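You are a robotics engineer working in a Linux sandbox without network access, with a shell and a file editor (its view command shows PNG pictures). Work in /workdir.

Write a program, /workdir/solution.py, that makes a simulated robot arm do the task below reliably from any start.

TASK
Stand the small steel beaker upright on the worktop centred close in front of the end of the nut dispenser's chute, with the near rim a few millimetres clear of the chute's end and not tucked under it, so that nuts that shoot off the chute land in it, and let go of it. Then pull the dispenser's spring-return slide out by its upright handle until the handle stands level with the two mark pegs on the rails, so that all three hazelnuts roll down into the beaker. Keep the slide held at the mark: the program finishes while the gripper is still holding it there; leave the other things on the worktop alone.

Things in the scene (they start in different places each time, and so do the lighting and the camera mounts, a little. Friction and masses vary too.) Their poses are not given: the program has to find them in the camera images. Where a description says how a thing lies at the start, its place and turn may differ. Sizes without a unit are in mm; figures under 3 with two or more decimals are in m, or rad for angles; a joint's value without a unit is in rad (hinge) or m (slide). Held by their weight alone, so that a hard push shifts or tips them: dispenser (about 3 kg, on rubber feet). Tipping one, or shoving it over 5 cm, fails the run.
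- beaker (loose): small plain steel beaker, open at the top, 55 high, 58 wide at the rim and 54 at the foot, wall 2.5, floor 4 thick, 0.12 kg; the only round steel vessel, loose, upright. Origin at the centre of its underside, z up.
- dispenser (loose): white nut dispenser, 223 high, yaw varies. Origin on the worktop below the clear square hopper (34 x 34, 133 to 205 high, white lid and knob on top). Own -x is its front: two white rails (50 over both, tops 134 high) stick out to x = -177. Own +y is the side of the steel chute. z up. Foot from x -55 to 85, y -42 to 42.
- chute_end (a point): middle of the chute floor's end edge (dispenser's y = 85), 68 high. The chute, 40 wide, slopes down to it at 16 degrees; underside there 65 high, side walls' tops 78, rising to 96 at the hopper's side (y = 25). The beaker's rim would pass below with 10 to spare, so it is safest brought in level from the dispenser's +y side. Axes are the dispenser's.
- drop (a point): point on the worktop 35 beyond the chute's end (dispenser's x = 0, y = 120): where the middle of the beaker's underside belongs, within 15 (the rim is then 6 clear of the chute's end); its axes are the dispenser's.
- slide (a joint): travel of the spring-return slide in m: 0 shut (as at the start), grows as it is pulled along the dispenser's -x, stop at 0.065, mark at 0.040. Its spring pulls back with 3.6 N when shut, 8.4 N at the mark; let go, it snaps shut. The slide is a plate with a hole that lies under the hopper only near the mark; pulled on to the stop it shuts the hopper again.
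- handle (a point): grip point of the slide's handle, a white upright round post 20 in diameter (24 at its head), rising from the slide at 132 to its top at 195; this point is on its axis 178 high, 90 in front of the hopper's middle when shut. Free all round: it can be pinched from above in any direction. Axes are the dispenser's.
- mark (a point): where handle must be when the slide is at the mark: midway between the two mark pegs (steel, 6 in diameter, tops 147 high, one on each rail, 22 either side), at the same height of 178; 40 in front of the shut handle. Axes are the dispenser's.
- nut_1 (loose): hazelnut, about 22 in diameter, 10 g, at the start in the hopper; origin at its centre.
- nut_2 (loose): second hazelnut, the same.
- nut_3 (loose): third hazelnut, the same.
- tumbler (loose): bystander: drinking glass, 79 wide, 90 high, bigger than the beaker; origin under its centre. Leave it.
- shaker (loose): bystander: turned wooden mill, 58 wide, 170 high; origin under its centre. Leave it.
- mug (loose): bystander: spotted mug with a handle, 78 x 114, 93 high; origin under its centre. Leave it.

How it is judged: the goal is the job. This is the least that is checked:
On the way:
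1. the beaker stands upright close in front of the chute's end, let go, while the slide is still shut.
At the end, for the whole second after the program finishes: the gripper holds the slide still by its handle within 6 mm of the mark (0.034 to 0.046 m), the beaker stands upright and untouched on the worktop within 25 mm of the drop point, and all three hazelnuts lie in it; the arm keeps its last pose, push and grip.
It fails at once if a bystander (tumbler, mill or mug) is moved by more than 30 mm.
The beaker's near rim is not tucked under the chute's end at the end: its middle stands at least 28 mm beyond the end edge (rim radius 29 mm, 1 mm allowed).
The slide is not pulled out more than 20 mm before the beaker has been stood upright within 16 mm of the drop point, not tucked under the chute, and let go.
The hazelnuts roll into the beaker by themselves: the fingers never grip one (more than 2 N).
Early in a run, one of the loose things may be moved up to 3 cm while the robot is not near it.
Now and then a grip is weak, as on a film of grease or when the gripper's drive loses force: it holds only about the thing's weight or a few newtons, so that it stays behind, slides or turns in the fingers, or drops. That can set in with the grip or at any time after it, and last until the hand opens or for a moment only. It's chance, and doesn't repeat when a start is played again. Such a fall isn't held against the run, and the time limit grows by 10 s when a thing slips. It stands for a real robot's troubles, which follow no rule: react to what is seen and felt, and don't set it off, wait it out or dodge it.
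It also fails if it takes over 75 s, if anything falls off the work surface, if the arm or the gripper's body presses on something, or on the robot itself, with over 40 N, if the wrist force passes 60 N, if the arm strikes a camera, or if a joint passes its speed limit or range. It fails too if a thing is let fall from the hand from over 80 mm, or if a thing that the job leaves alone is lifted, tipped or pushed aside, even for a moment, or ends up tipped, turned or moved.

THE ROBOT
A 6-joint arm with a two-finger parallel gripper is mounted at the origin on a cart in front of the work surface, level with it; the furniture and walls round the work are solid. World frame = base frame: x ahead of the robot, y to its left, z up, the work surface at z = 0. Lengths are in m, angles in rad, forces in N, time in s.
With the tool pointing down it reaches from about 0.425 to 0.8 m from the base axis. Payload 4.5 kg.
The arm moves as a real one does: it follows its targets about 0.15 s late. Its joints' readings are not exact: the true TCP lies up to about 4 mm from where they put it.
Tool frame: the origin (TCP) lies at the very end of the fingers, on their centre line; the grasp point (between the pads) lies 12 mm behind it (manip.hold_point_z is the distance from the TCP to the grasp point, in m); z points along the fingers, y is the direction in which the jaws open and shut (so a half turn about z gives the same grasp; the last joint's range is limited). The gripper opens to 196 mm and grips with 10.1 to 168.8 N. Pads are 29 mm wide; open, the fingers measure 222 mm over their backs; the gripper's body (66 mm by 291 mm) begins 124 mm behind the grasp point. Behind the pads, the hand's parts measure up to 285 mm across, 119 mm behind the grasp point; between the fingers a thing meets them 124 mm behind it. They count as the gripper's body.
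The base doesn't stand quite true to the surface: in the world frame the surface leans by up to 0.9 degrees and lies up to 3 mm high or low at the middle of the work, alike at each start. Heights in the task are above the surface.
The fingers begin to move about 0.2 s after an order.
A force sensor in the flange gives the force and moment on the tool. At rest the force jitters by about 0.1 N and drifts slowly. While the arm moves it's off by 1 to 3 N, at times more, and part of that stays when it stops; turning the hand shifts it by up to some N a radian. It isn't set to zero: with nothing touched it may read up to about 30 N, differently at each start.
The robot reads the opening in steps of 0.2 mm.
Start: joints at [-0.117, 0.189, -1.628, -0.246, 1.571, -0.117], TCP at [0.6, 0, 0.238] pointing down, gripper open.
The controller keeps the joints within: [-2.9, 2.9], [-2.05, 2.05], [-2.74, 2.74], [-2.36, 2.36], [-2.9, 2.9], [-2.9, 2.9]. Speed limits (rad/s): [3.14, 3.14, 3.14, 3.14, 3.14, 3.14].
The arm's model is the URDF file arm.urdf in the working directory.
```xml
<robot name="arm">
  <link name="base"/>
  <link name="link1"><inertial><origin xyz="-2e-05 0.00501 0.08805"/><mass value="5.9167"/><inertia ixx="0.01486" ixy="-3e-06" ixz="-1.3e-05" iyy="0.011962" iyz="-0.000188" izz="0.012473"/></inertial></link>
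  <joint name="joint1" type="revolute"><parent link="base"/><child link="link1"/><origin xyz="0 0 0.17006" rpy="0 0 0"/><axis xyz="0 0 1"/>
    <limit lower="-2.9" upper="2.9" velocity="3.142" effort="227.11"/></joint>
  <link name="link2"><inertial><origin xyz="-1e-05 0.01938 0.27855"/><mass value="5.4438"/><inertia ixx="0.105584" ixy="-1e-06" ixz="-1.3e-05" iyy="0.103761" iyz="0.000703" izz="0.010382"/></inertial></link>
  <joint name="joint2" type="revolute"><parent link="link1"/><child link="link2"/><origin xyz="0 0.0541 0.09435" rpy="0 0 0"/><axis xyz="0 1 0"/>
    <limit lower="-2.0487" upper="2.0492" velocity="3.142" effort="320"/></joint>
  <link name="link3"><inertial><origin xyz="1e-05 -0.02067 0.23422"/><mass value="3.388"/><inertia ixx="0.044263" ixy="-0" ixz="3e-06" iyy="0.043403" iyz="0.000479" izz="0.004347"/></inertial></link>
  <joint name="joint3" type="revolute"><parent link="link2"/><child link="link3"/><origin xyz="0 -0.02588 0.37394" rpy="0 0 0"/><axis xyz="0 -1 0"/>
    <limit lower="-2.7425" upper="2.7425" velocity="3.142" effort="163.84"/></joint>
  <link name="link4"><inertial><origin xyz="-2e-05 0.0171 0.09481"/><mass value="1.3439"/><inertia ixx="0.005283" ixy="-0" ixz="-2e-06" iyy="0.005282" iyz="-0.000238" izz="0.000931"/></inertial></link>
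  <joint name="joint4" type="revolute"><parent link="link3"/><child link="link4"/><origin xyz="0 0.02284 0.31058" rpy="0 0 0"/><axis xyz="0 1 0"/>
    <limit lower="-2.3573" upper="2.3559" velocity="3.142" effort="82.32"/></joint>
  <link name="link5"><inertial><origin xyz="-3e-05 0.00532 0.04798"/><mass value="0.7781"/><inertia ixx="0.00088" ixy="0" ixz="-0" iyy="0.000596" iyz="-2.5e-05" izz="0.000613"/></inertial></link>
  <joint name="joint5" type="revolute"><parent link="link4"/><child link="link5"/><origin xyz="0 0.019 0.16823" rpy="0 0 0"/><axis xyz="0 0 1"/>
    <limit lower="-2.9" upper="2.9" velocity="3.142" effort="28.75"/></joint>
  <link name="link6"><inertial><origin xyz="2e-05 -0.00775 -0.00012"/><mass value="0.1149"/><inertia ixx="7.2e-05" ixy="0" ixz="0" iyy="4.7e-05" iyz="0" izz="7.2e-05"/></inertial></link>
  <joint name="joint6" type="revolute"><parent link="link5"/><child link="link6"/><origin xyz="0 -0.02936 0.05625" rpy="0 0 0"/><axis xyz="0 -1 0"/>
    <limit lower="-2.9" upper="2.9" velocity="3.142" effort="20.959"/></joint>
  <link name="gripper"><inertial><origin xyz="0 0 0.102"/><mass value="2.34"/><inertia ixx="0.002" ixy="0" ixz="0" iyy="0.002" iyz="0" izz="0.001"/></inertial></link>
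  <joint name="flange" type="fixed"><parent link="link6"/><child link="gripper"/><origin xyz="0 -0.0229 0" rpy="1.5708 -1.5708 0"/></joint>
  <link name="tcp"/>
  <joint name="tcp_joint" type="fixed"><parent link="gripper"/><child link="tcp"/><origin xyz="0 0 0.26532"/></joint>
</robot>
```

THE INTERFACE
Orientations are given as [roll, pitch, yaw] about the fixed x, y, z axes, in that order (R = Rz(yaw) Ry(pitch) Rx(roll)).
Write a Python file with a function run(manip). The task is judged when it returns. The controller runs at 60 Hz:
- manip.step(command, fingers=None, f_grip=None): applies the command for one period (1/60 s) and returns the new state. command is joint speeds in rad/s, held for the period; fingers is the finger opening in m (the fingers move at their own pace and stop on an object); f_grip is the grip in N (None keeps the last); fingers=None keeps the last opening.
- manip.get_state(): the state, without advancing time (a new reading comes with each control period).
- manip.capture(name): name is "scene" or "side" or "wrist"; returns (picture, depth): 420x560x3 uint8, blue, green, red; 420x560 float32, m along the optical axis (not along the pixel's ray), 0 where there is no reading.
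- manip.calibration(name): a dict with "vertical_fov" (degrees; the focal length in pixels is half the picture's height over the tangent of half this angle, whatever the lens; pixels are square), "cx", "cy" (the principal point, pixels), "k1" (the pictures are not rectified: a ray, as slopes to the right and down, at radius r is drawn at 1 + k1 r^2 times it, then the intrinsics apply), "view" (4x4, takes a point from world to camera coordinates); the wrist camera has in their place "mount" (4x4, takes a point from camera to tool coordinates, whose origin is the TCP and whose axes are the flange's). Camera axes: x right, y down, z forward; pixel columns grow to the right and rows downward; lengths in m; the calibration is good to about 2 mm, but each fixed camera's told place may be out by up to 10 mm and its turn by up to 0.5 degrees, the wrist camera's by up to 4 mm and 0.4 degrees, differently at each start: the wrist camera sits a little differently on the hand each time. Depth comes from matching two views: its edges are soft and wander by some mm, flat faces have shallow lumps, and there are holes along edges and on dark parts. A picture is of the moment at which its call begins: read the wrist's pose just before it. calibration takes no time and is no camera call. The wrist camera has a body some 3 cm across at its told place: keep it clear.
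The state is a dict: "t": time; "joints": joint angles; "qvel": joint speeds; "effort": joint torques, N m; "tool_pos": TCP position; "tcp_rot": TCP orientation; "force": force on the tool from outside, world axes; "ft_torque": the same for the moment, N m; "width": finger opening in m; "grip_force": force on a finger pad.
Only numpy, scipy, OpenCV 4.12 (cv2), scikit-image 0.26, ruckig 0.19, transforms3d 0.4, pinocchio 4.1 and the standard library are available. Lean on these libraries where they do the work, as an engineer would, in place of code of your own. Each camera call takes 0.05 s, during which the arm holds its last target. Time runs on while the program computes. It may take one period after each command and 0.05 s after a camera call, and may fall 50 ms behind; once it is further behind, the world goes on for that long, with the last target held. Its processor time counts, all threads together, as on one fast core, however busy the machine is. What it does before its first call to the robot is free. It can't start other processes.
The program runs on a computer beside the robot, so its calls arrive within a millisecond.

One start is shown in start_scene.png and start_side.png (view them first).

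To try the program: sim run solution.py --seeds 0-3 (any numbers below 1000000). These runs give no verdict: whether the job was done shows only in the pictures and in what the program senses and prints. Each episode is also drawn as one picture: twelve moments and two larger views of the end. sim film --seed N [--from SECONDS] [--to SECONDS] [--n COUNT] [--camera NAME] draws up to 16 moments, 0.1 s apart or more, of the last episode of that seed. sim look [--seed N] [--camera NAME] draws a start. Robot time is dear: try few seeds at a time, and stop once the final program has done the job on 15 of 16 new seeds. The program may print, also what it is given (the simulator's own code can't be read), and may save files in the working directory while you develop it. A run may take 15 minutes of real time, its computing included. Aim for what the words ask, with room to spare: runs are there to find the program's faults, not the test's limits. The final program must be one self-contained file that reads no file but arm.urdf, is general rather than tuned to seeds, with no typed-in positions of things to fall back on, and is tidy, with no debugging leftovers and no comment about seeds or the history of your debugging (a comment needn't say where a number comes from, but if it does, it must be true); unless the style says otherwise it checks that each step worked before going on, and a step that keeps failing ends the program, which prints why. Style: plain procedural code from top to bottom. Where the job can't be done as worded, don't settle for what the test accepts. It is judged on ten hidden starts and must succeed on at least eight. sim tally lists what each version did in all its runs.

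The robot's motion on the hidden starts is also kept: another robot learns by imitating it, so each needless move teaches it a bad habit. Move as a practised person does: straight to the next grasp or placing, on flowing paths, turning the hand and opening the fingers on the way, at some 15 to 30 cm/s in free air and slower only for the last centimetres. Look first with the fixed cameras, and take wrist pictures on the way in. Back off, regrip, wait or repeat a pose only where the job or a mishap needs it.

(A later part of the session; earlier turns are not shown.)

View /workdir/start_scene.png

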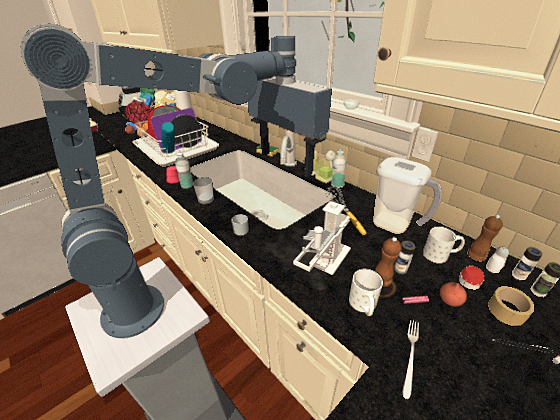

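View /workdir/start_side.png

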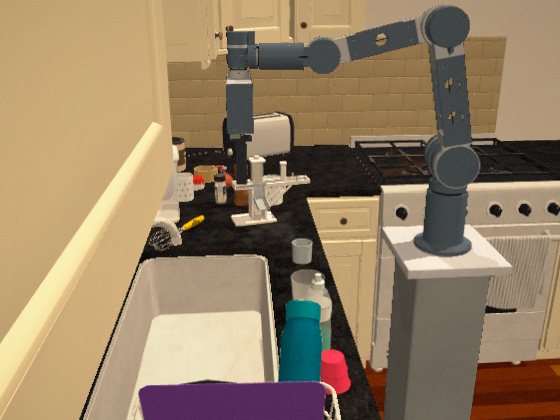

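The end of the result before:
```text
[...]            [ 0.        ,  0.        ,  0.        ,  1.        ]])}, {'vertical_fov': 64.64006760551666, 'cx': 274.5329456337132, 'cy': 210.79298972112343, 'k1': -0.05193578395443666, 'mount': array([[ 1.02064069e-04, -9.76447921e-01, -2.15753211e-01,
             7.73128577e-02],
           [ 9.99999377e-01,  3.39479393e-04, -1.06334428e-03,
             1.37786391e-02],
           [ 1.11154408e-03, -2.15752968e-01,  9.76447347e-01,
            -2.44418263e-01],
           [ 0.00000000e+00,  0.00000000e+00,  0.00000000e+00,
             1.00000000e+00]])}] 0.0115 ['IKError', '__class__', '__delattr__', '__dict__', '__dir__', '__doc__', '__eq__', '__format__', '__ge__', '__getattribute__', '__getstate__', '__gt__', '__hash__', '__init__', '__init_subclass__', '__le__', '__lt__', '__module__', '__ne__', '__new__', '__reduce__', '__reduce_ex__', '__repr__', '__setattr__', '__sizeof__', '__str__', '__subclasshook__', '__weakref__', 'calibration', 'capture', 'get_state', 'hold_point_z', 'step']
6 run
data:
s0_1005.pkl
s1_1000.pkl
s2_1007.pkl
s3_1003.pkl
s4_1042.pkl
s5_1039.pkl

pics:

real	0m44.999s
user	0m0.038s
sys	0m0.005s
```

```bash
cd /workdir; cat > dev/v.py <<'E'
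import numpy as np, pickle, glob, cv2
fs=sorted(glob.glob('data/s*.pkl'))
ds=[pickle.load(open(f,'rb')) for f in fs]
for n,crop in (('scene',(slice(130,350),slice(160,460))),('side',(slice(120,340),slice(120,420))),('wrist',(slice(None),slice(None)))):
    ims=[]
    for d in ds:
        im=d[n][0][0][crop]
        ims.append(cv2.resize(im,(600,440),interpolation=cv2.INTER_CUBIC))
    cv2.imwrite(f'pics/{n}.png',np.vstack([np.hstack(ims[:3]),np.hstack(ims[3:6])]))
d=ds[0]
ims=[];dd=[]
for n in ('scene','side','wrist'):
    im,z=d[n][0]; lo,hi=np.percentile(z[z>0],[2,80])
    c=cv2.applyColorMap(np.clip((z-lo)/(hi-lo)*255,0,255).astype(np.uint8),cv2.COLORMAP_TURBO); c[z==0]=0
    ims.append(im);dd.append(c)
cv2.imwrite('pics/depth.png',np.vstack([np.hstack(ims),np.hstack(dd)]))
E
python dev/v.py; ls run 2>/dev/null; ls -R | head -40
```

View /workdir/pics/scene.png

View /workdir/pics/side.png

View /workdir/pics/wrist.png

View /workdir/pics/depth.png

```text
.:
arm.urdf
data
dev
pics
start_scene.png
start_side.png

./data:
s0_1005.pkl
s1_1000.pkl
s2_1007.pkl
s3_1003.pkl
s4_1042.pkl
s5_1039.pkl

./dev:
grab.py
v.py

./pics:
depth.png
scene.png
side.png
wrist.png
```

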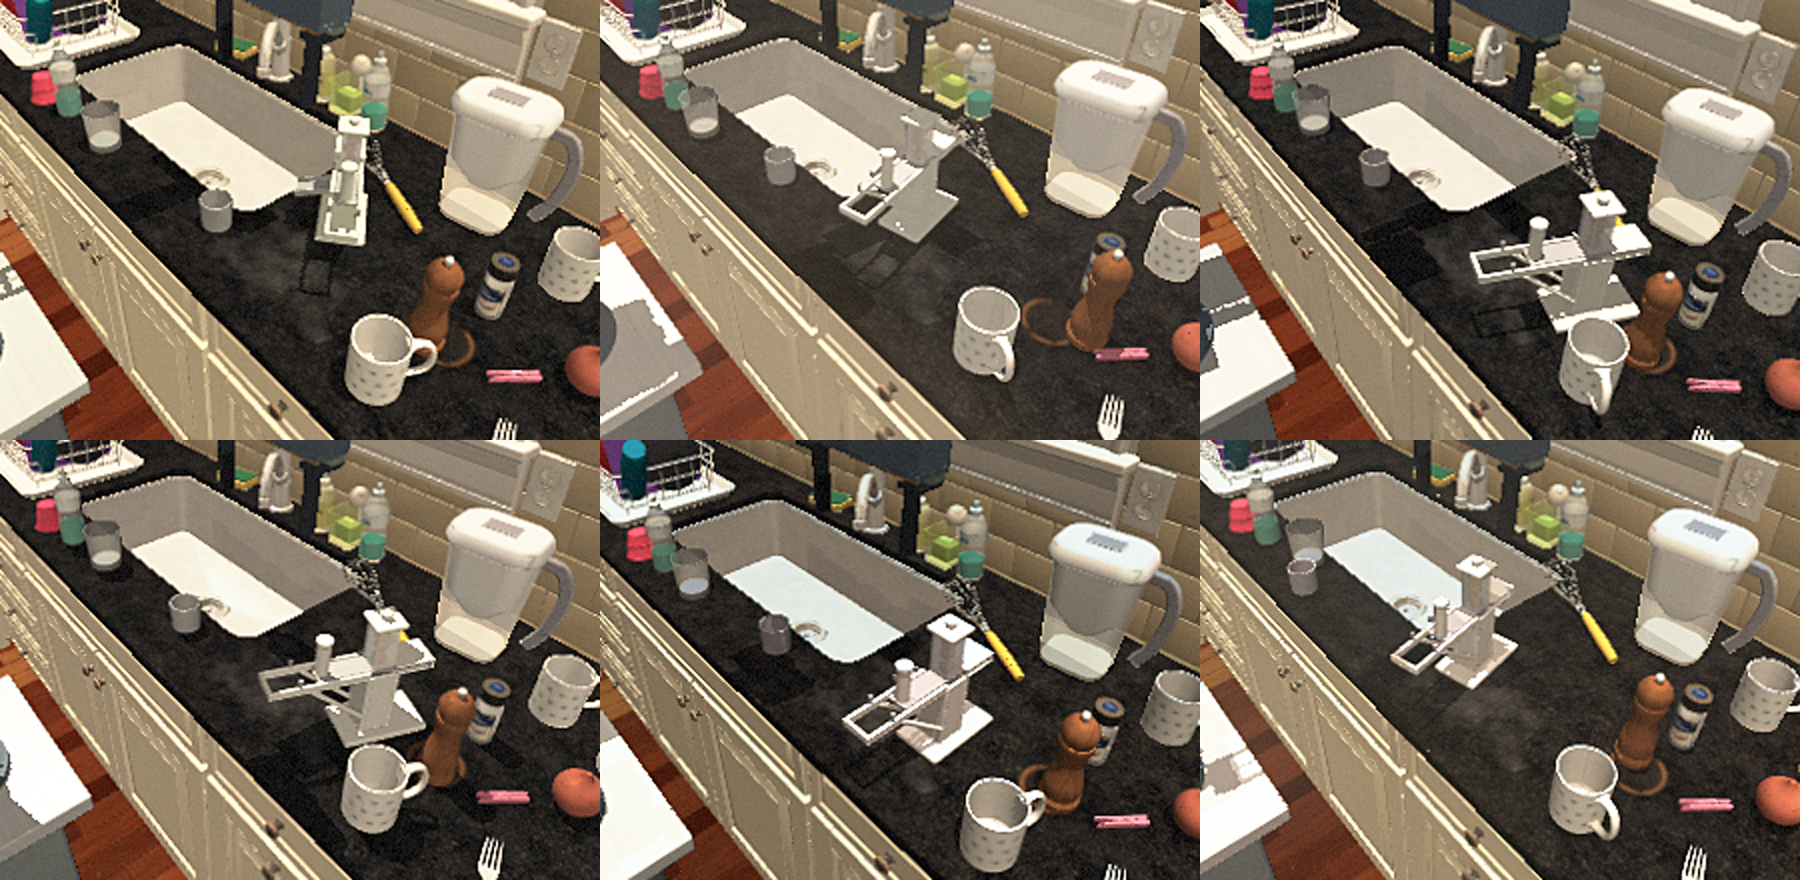

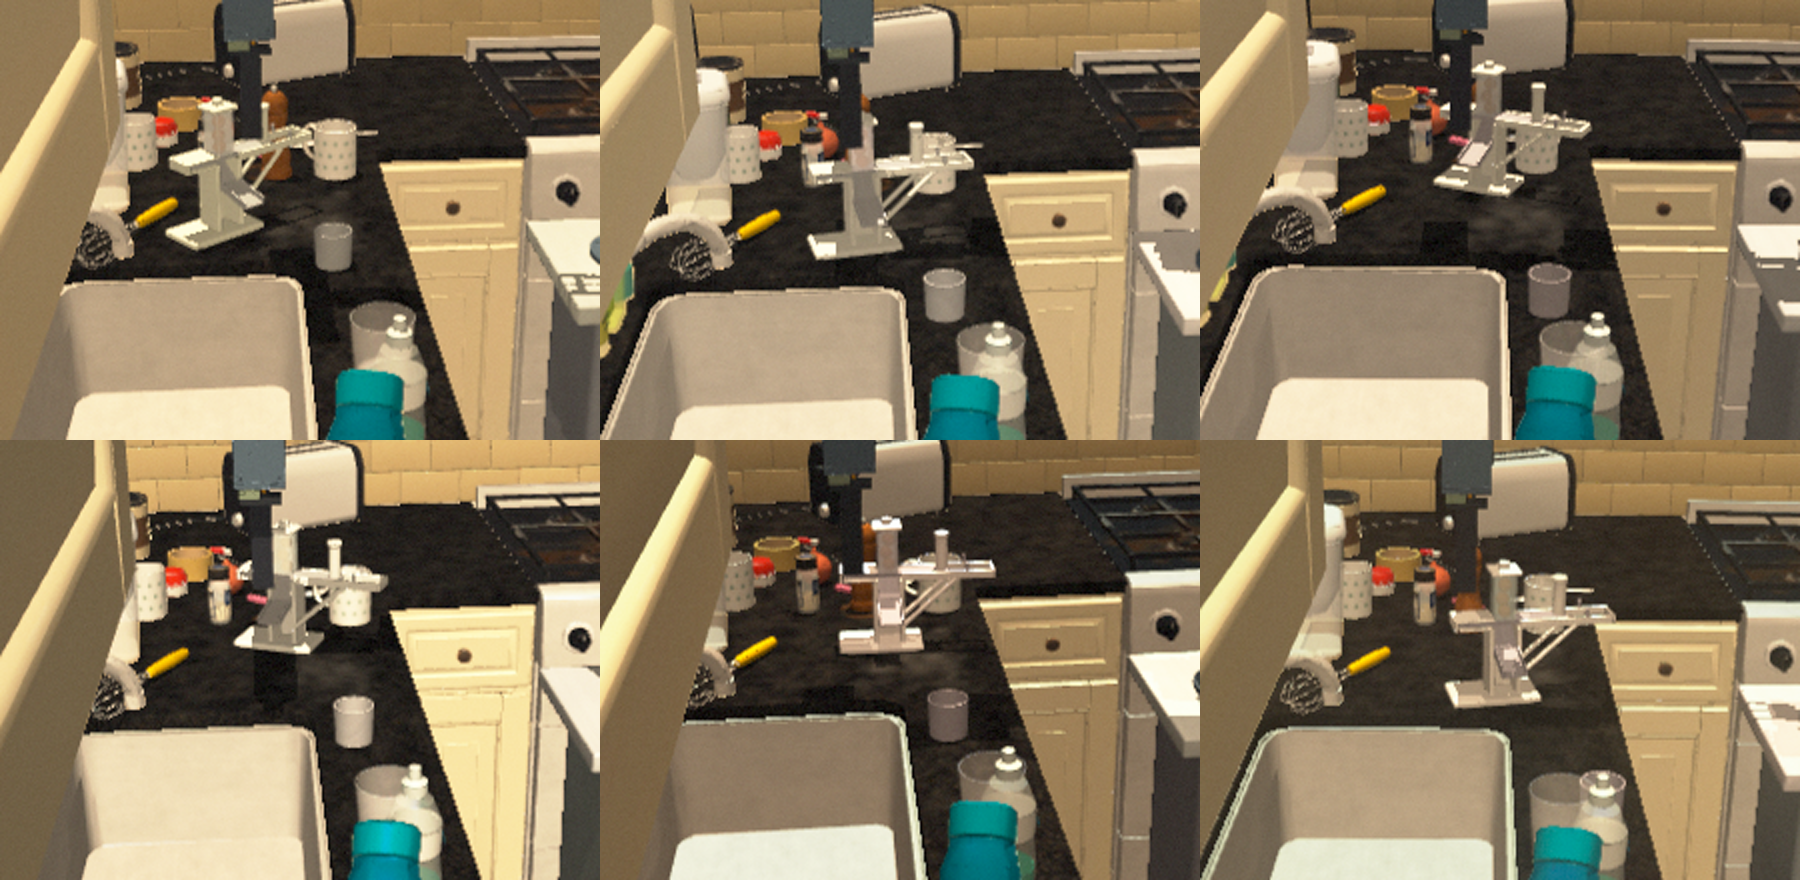

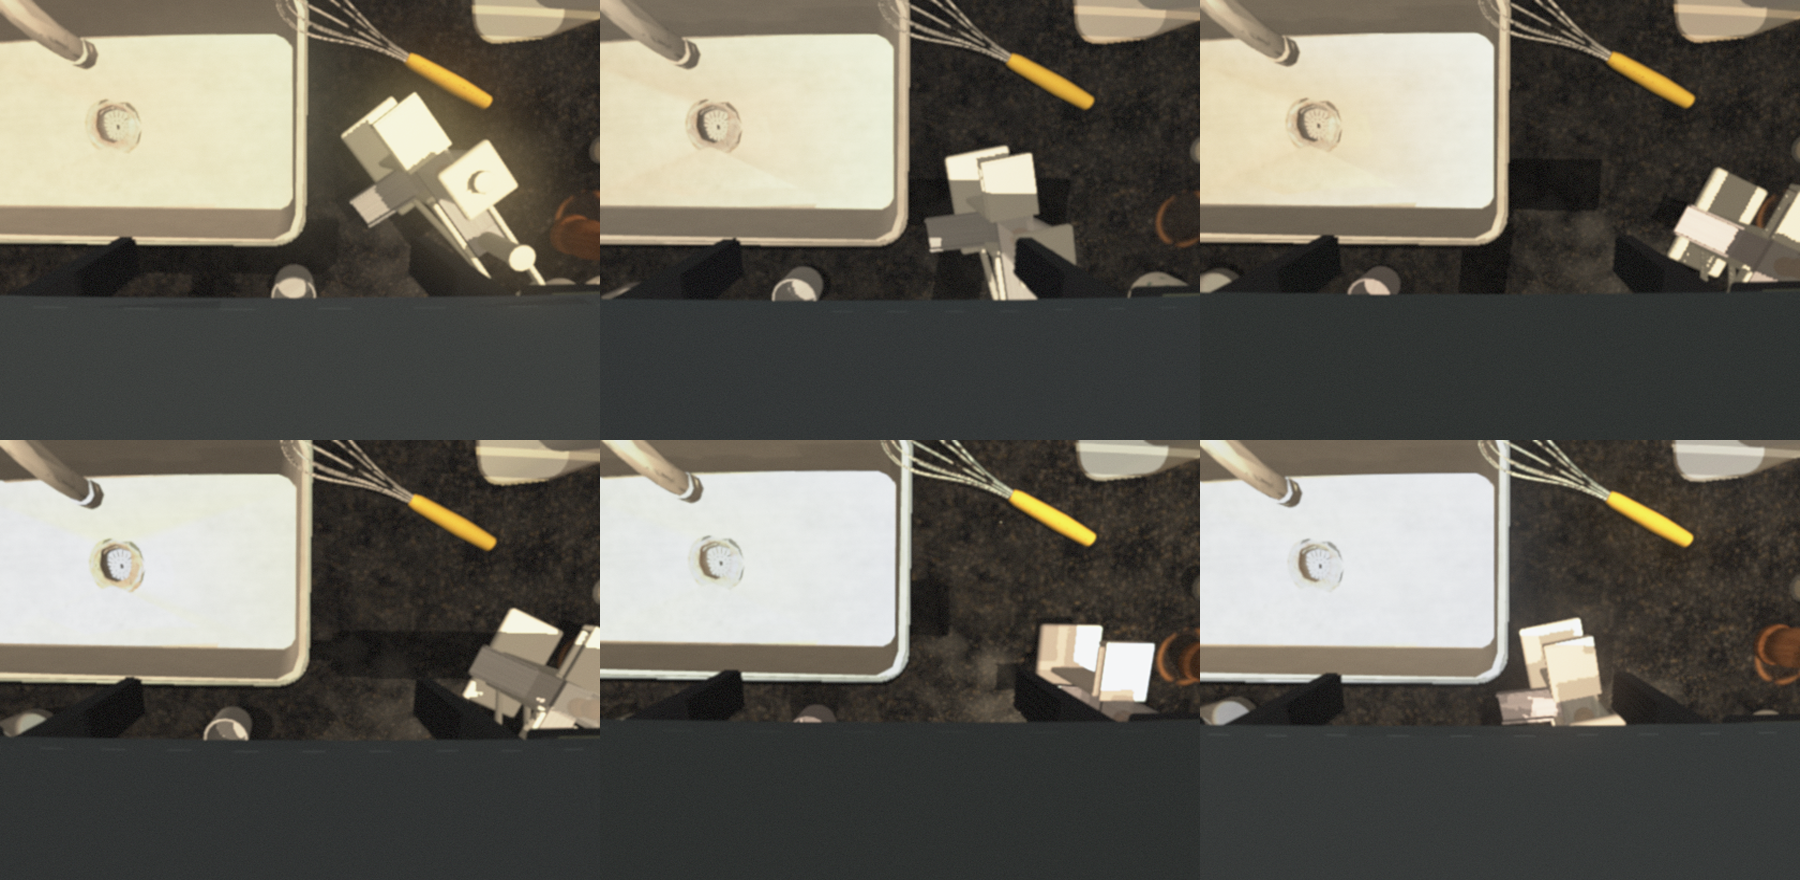

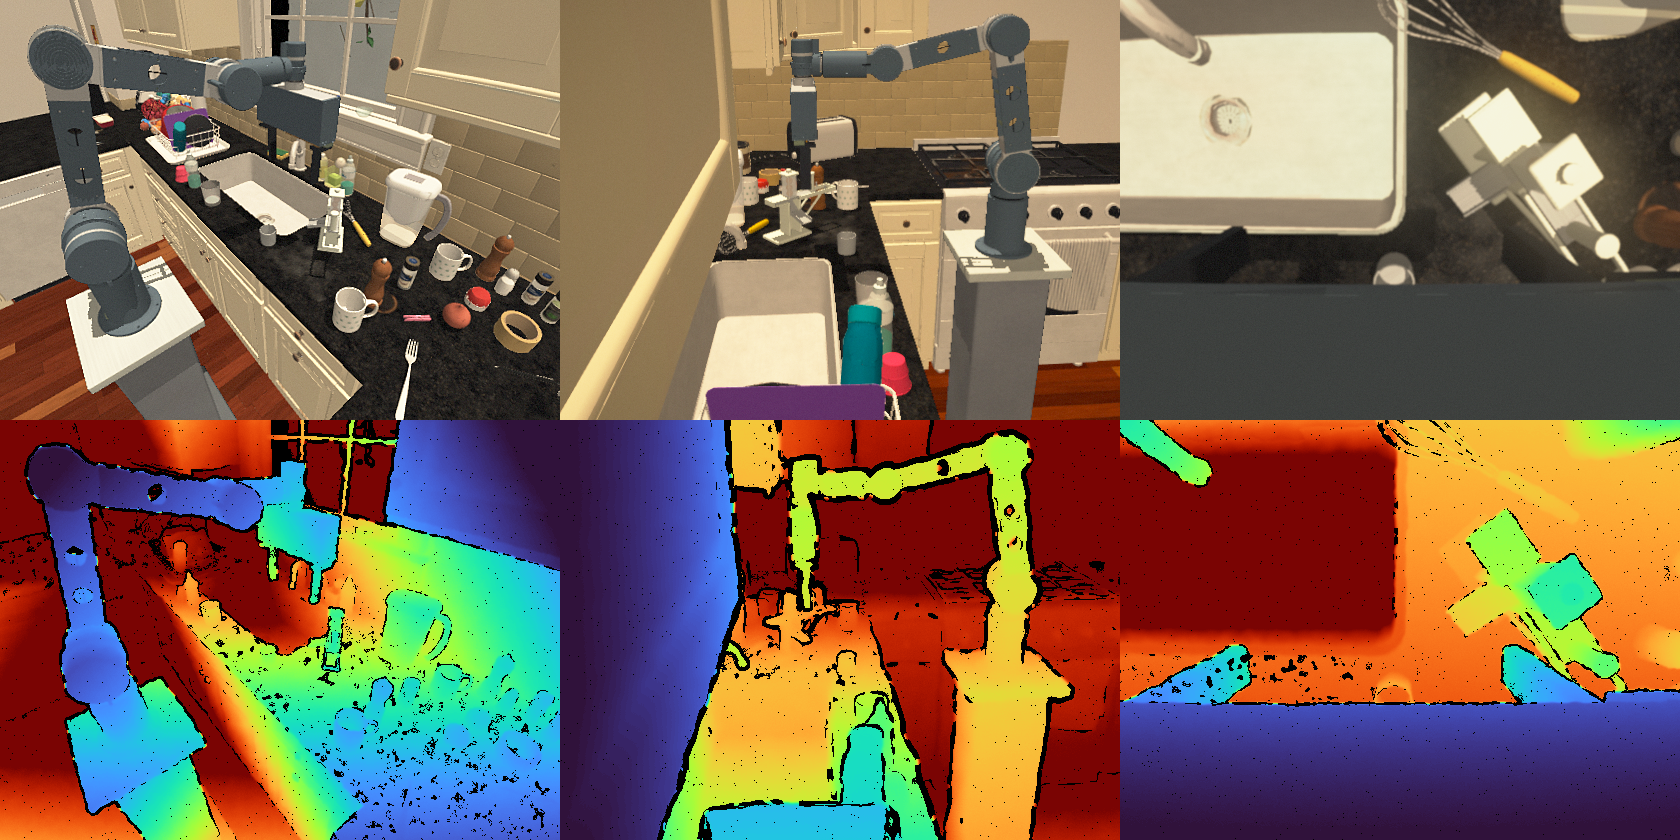

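```bash
cd /workdir; python -c "import matplotlib; print(matplotlib.__version__)"; cat > dev/common.py <<'E'
import numpy as np, pickle, glob, cv2
from scipy.spatial.transform import Rotation as Rot
def rays(c):
    f=210/np.tan(np.radians(c['vertical_fov'])/2)
    u,v=np.meshgrid(np.arange(560),np.arange(420))
    x=(u-c['cx'])/f;y=(v-c['cy'])/f
    a,b=x,y
    for _ in range(8):
        s=1+c['k1']*(a*a+b*b); a=x/s;b=y/s
    return np.dstack([a,b,np.ones_like(a)])
def pose(c,st):
    if 'view' in c: return np.linalg.inv(c['view'])
    T=np.eye(4);T[:3,:3]=Rot.from_euler('xyz',st['tcp_rot']).as_matrix();T[:3,3]=st['tool_pos']
    return T@c['mount']
def cloud(z,c,st):
    T=pose(c,st);return (rays(c)*z[...,None])@T[:3,:3].T+T[:3,3]
def top(P,x0=.3,x1=.9,y0=-.5,y1=.45,res=.0015,zmax=.25):
    H=int((x1-x0)/res);W=int((y1-y0)/res)
    P=P[P[:,2]<zmax];P=P[np.argsort(P[:,2])]
    i=((x1-P[:,0])/res).astype(int);j=((y1-P[:,1])/res).astype(int)
    k=(i>=0)&(i<H-1)&(j>=0)&(j<W-1)
    col=cv2.applyColorMap(np.clip((P[k,2]+.02)/(zmax+.02)*255,0,255).astype(np.uint8)[:,None],cv2.COLORMAP_TURBO)[:,0]
    im=np.zeros((H,W,3),np.uint8)
    for a in (0,1):
        for b in (0,1): im[i[k]+a,j[k]+b]=col
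    im[i[k],j[k]]=col
    for x in np.arange(np.ceil(x0*10)/10,x1,.1): im[min(H-1,int((x1-x)/res)),::4]=255
    for y in np.arange(np.ceil(y0*10)/10,y1,.1): im[::4,min(W-1,int((y1-y)/res))]=255
    return im
E
cat > dev/v2.py <<'E'
import sys; sys.path.insert(0,'dev')
from common import *
ds=[pickle.load(open(f,'rb')) for f in sorted(glob.glob('data/s*.pkl'))]
rows=[]
for d in (ds[0],ds[2],ds[5]):
    r=[]
    for n in ('scene','side','wrist'):
        (im,z),c=d[n];P=cloud(z,c,d['state'])[z>0]; r.append(top(P))
        print(n,pose(c,d['state'])[:3,3], np.std((z-d['again'][n][1])[(z>0)&(abs(z-d['again'][n][1])<.02)]))
    rows.append(np.hstack(r))
cv2.imwrite('pics/top.png',np.vstack(rows))
E
python dev/v2.py
```

View /workdir/pics/top.png

```text
scene [ 0.02842326 -0.64886711  0.6971992 ] 0.004956144
side [0.59509086 1.56467698 0.70599951] 0.007005524
wrist [ 0.67726827 -0.0137532   0.48200165] 0.0018548361
scene [ 0.01544834 -0.65281876  0.70760262] 0.0050777085
side [0.5769093  1.5613531  0.69925365] 0.007037428
wrist [ 0.67726928 -0.01375466  0.48200146] 0.0017911115
scene [ 0.02153607 -0.64307969  0.72239149] 0.0048658303
side [0.5839244  1.56457671 0.70669453] 0.0069973427
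wrist [ 0.67726702 -0.01375057  0.48200014] 0.0017663072
Traceback (most recent call last):
  File "<string>", line 1, in <module>
    import matplotlib; print(matplotlib.__version__)
    ^^^^^^^^^^^^^^^^^
ModuleNotFoundError: No module named 'matplotlib'
```

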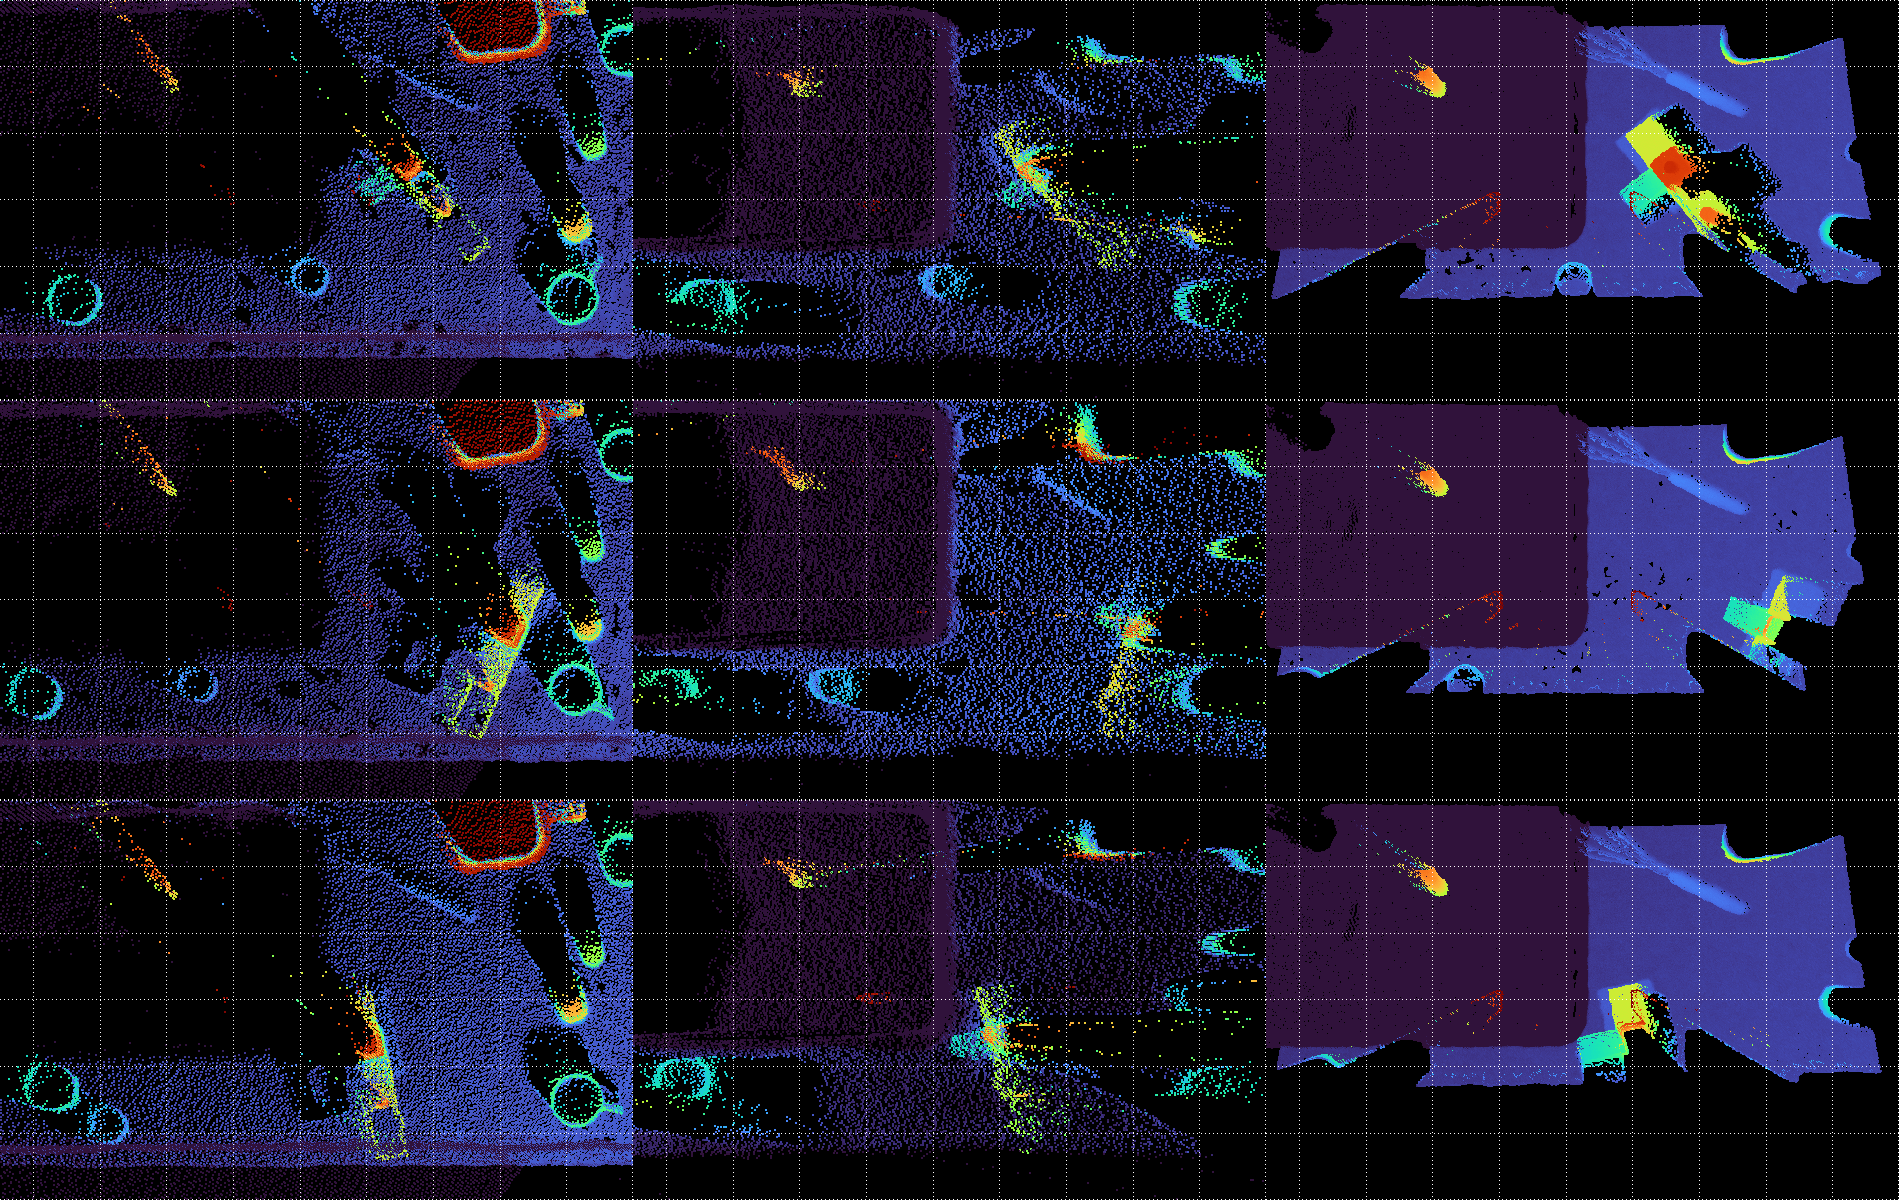

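```bash
cd /workdir; for s in 6 7 8 9 10 11 12 13 14 15 16 17; do sim look --seed $s --camera scene; done; ls . pics
cat > dev/ik.py <<'E'
import pinocchio as pin, numpy as np
from scipy.spatial.transform import Rotation as R
m=pin.buildModelFromUrdf('arm.urdf');d=m.createData();f=m.getFrameId('tcp')
def ik(p,yaw,q):
    T=pin.SE3(R.from_euler('xyz',[np.pi,0,yaw]).as_matrix(),np.array(p))
    for i in range(200):
        pin.framesForwardKinematics(m,d,q);e=pin.log6(d.oMf[f].actInv(T)).vector
        J=pin.computeFrameJacobian(m,d,q,f);q=q+.3*np.linalg.solve(J.T@J+1e-6*np.eye(6),J.T@e)
    return q.round(2),np.linalg.norm(e).round(5)
q0=np.array([-0.117, 0.189, -1.628, -0.246, 1.571, -0.117])
for p in ([.6,0,.238],[.42,0,.02],[.36,0,.02],[.42,0,.25],[.36,0,.17],[.36,0,.26],[.8,0,.2]):
    print(p,ik(p,0,q0),ik(p,-2.2,q0))
E
python dev/ik.py
```

```text
picture: /workdir/pics/look_1.png
picture: /workdir/pics/look_2.png
picture: /workdir/pics/look_3.png
picture: /workdir/pics/look_4.png
picture: /workdir/pics/look_5.png
picture: /workdir/pics/look_6.png
picture: /workdir/pics/look_7.png
picture: /workdir/pics/look_8.png
picture: /workdir/pics/look_9.png
picture: /workdir/pics/look_10.png
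picture: /workdir/pics/look_11.png
picture: /workdir/pics/look_12.png
.:
arm.urdf
data
dev
pics
start_scene.png
start_side.png

pics:
depth.png
look_1.png
look_10.png
look_11.png
look_12.png
look_2.png
look_3.png
look_4.png
look_5.png
look_6.png
look_7.png
look_8.png
look_9.png
scene.png
side.png
top.png
wrist.png
[0.6, 0, 0.238] (array([-0.12,  0.19, -1.63, -0.25,  1.57, -0.12]), np.float64(0.0)) (array([-0.12,  0.19, -1.63, -0.25,  1.57,  2.08]), np.float64(0.0))
[0.42, 0, 0.02] (array([-0.17,  0.22, -2.57, -1.22,  1.57, -0.17]), np.float64(0.0)) (array([-0.17,  0.22, -2.57, -1.22,  1.57,  2.03]), np.float64(0.0))
[0.36, 0, 0.02] (array([-0.2 ,  0.11, -2.75, -1.29,  1.57, -0.2 ]), np.float64(0.0)) (array([-0.2 ,  0.11, -2.75, -1.29,  1.57,  2.  ]), np.float64(0.0))
[0.42, 0, 0.25] (array([-0.17, -0.32, -2.06, -0.17,  1.57, -0.17]), np.float64(0.0)) (array([-0.17, -0.32, -2.06, -0.17,  1.57,  2.03]), np.float64(0.0))
[0.36, 0, 0.17] (array([-0.2 , -0.44, -2.39, -0.38,  1.57, -0.2 ]), np.float64(0.0)) (array([-0.2 , -0.44, -2.39, -0.38,  1.57,  2.  ]), np.float64(0.0))
[0.36, 0, 0.26] (array([-0.2 , -0.51, -2.12, -0.04,  1.57, -0.2 ]), np.float64(0.0)) (array([-0.2 , -0.51, -2.12, -0.04,  1.57,  2.  ]), np.float64(0.0))
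[0.8, 0, 0.2] (array([-0.09,  0.78, -0.84, -0.04,  1.57, -0.09]), np.float64(0.0)) (array([-0.09,  0.78, -0.84, -0.04,  1.57,  2.11]), np.float64(0.0))
```

```bash
cd /workdir; python -c "
import cv2,numpy as np
ims=[cv2.imread(f'pics/look_{i}.png') for i in range(1,13)];print(ims[0].shape)
ims=[cv2.resize(cv2.resize(i,(560,420))[140:330,160:430],(486,342),interpolation=cv2.INTER_CUBIC) for i in ims]
cv2.imwrite('pics/looks.png',np.vstack([np.hstack(ims[i:i+4]) for i in (0,4,8)]))"
```

View /workdir/pics/looks.png

```text
(420, 560, 3)
```

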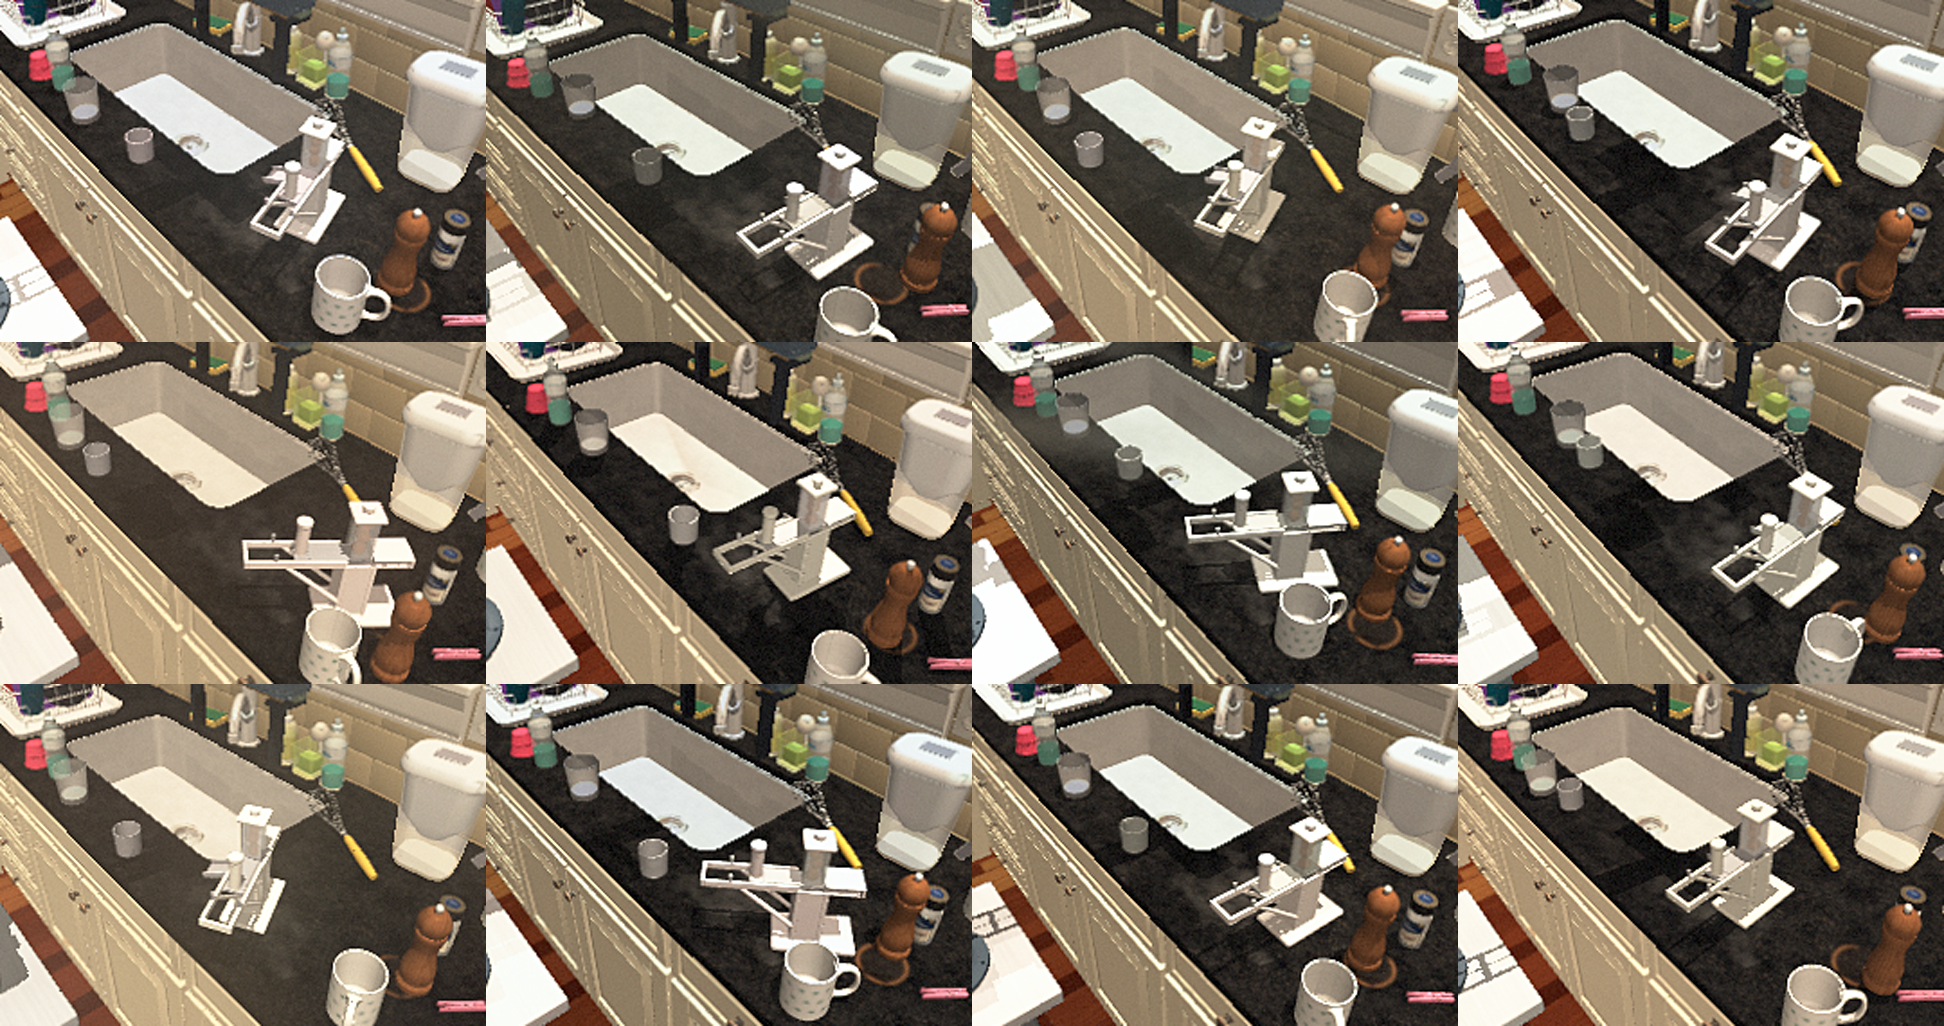

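```bash
cd /workdir; cat > dev/coarse.py <<'E'
import sys,time; sys.path.insert(0,'dev')
from common import *
CELL=.004; X0,Y0,NX,NY=.25,-.65,170,325
def plane(P):
    k=(abs(P[:,2])<.03)&(np.hypot(P[:,0],P[:,1])>.4)&(np.hypot(P[:,0],P[:,1])<.85)
    P=P[k][::3];A=np.c_[P[:,:2],np.ones(len(P))];c=np.array([0,0,np.median(P[:,2])])
    for tol in (.012,.008,.005,.005):
        k=abs(A@c-P[:,2])<tol;c=np.linalg.lstsq(A[k],P[k,2],rcond=None)[0]
    return c
def grid(P,lo,hi):
    Q=P[(P[:,2]>lo)&(P[:,2]<hi)]
    return (np.histogram2d(Q[:,0],Q[:,1],(NX,NY),((X0,X0+NX*CELL),(Y0,Y0+NY*CELL)))[0]>0).astype(np.float32)
def corr(g,k): return cv2.filter2D(g,-1,k.astype(np.float32),borderType=cv2.BORDER_CONSTANT)
def beaker(P):
    a=np.arange(-14,15)*CELL;r=np.hypot(*np.meshgrid(a,a))
    ring=abs(r-.027)<.005
    s=corr(grid(P,.02,.06),ring/ring.sum()-((r>.037)&(r<.046))/((r>.037)&(r<.046)).sum())+corr(grid(P,.044,.06),ring/ring.sum())-4*corr(grid(P,.068,.2),(r<.036)/(r<.036).sum())
    out=[]
    for _ in range(3):
        i,j=np.unravel_index(s.argmax(),s.shape);out.append((X0+(i+.5)*CELL,Y0+(j+.5)*CELL,s[i,j]));s[max(0,i-10):i+10,max(0,j-10):j+10]=-1
    return np.round(out,3)
def disp(P):
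    a=np.arange(-52,53)*CELL;X,Y=np.meshgrid(a,a,indexing='ij')
    g1=grid(P,.122,.142);g2=grid(P,.16,.226);best=[]
    for yaw in np.radians(np.arange(-180,180,6)):
        x=X*np.cos(yaw)+Y*np.sin(yaw);y=-X*np.sin(yaw)+Y*np.cos(yaw)
        bar=(x>-.18)&(x<.085)&(abs(y)<.028);around=(x>-.2)&(x<.105)&(abs(y)<.05)
        tall=((abs(x)<.028)&(abs(y)<.028))|(np.hypot(x+.09,y)<.016)
        s=corr(g1,2.*bar-around)+corr(g2,3.*tall-around)
        i,j=np.unravel_index(s.argmax(),s.shape);best.append((s[i,j],X0+(i+.5)*CELL,Y0+(j+.5)*CELL,yaw))
    best.sort(reverse=True);return np.round(best[0],3),np.round([b for b in best if abs(b[3]-best[0][3])>.5][0],3)
def flat(z,c,st):
    P=cloud(z,c,st)[z>0];pl=plane(P);P[:,2]-=P[:,:2]@pl[:2]+pl[2];return P,pl
if __name__=='__main__':
  for f in sorted(glob.glob('data/s*.pkl')):
    d=pickle.load(open(f,'rb'))
    for n in ('scene','side'):
        (im,z),c=d[n];t=time.time();P,pl=flat(z,c,d['state'])
        print(f,n,pl.round(4),beaker(P).tolist(),disp(P),round(time.time()-t,2))
E
python dev/coarse.py
```

```text
data/s0_1005.pkl scene [ 0.0005 -0.0039 -0.002 ] [[0.672, -0.6, 1.198], [0.484, -0.012, 0.972], [0.788, -0.612, 0.858]] (array([ 2.77e+02,  6.56e-01, -1.60e-01,  6.28e-01]), array([194.   ,   0.576,  -0.216,  -2.513])) 1.73
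data/s0_1005.pkl side [ 0.002  -0.0111 -0.002 ] [[0.484, -0.016, 0.812], [0.416, 0.616, 0.736], [0.472, -0.06, 0.344]] (array([ 3.28e+02,  6.48e-01, -1.60e-01,  7.33e-01]), array([ 2.860e+02,  6.480e-01, -1.560e-01, -2.513e+00])) 1.67
data/s1_1000.pkl scene [-0.006  -0.0019  0.0104] [[0.664, -0.604, 1.13], [0.776, -0.62, 0.944], [0.476, 0.116, 0.861]] (array([ 4.80e+02,  5.92e-01, -1.40e-01,  2.09e-01]), array([ 3.610e+02,  4.920e-01, -1.600e-01, -3.037e+00])) 1.97
data/s1_1000.pkl side [-0.0038 -0.0044 -0.0139] [[0.476, 0.12, 0.969], [0.428, 0.62, 0.789], [0.468, 0.628, 0.287]] (array([ 2.98e+02,  5.80e-01, -1.32e-01,  3.14e-01]), array([ 2.670e+02,  4.920e-01, -1.560e-01, -2.932e+00])) 1.8
data/s2_1007.pkl scene [ 0.0016 -0.0126 -0.005 ] [[0.664, -0.596, 1.159], [0.784, -0.612, 0.944], [0.472, 0.156, 0.646]] (array([ 6.45e+02,  5.60e-01, -3.16e-01, -4.19e-01]), array([ 4.620e+02,  4.720e-01, -2.800e-01,  2.723e+00])) 1.67
data/s2_1007.pkl side [ 0.0052 -0.0153  0.0055] [[0.472, 0.152, 0.889], [0.432, 0.624, 0.867], [0.46, -0.4, 0.443]] (array([294.   ,   0.564,  -0.312,  -0.314]), array([202.   ,   0.468,  -0.28 ,   2.827])) 1.71
data/s3_1003.pkl scene [ 0.001  -0.0008 -0.0026] [[0.664, -0.592, 1.216], [0.476, 0.088, 0.899], [0.78, -0.608, 0.806]] (array([ 6.16e+02,  5.56e-01, -3.00e-01, -4.19e-01]), array([ 4.530e+02,  4.680e-01, -2.640e-01,  2.723e+00])) 3.47
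data/s3_1003.pkl side [ 0.0081 -0.001  -0.0231] [[0.428, 0.62, 0.858], [0.488, 0.084, 0.747], [0.468, 0.624, 0.367]] (array([ 2.42e+02,  5.72e-01, -2.92e-01, -2.09e-01]), array([215.   ,   0.484,  -0.272,   2.932])) 1.88
data/s4_1042.pkl scene [-0.0045 -0.0122 -0.0022] [[0.672, -0.596, 1.158], [0.476, 0.104, 1.031], [0.784, -0.612, 0.858]] (array([ 5.72e+02,  5.44e-01, -2.48e-01,  0.00e+00]), array([ 4.310e+02,  4.480e-01, -2.480e-01, -3.142e+00])) 1.98
data/s4_1042.pkl side [ 0.004  -0.0055 -0.0109] [[0.472, 0.096, 0.83], [0.428, 0.62, 0.679], [0.472, 0.14, 0.288]] (array([ 2.90e+02,  5.36e-01, -2.52e-01,  1.05e-01]), array([231.   ,   0.532,  -0.256,  -3.037])) 1.4
data/s5_1039.pkl scene [-0.005  -0.0095  0.0055] [[0.664, -0.6, 1.105], [0.416, 0.288, 0.931], [0.776, -0.608, 0.892]] (array([ 4.86e+02,  5.40e-01, -1.00e-01,  2.09e-01]), array([ 3.680e+02,  4.360e-01, -1.240e-01, -2.932e+00])) 1.8
data/s5_1039.pkl side [-0.0022 -0.0034 -0.0101] [[0.436, 0.62, 0.869], [0.764, -0.568, 0.274], [0.788, -0.616, 0.253]] (array([ 3.49e+02,  5.44e-01, -1.00e-01,  3.14e-01]), array([ 2.970e+02,  5.360e-01, -1.040e-01, -2.932e+00])) 1.36
```

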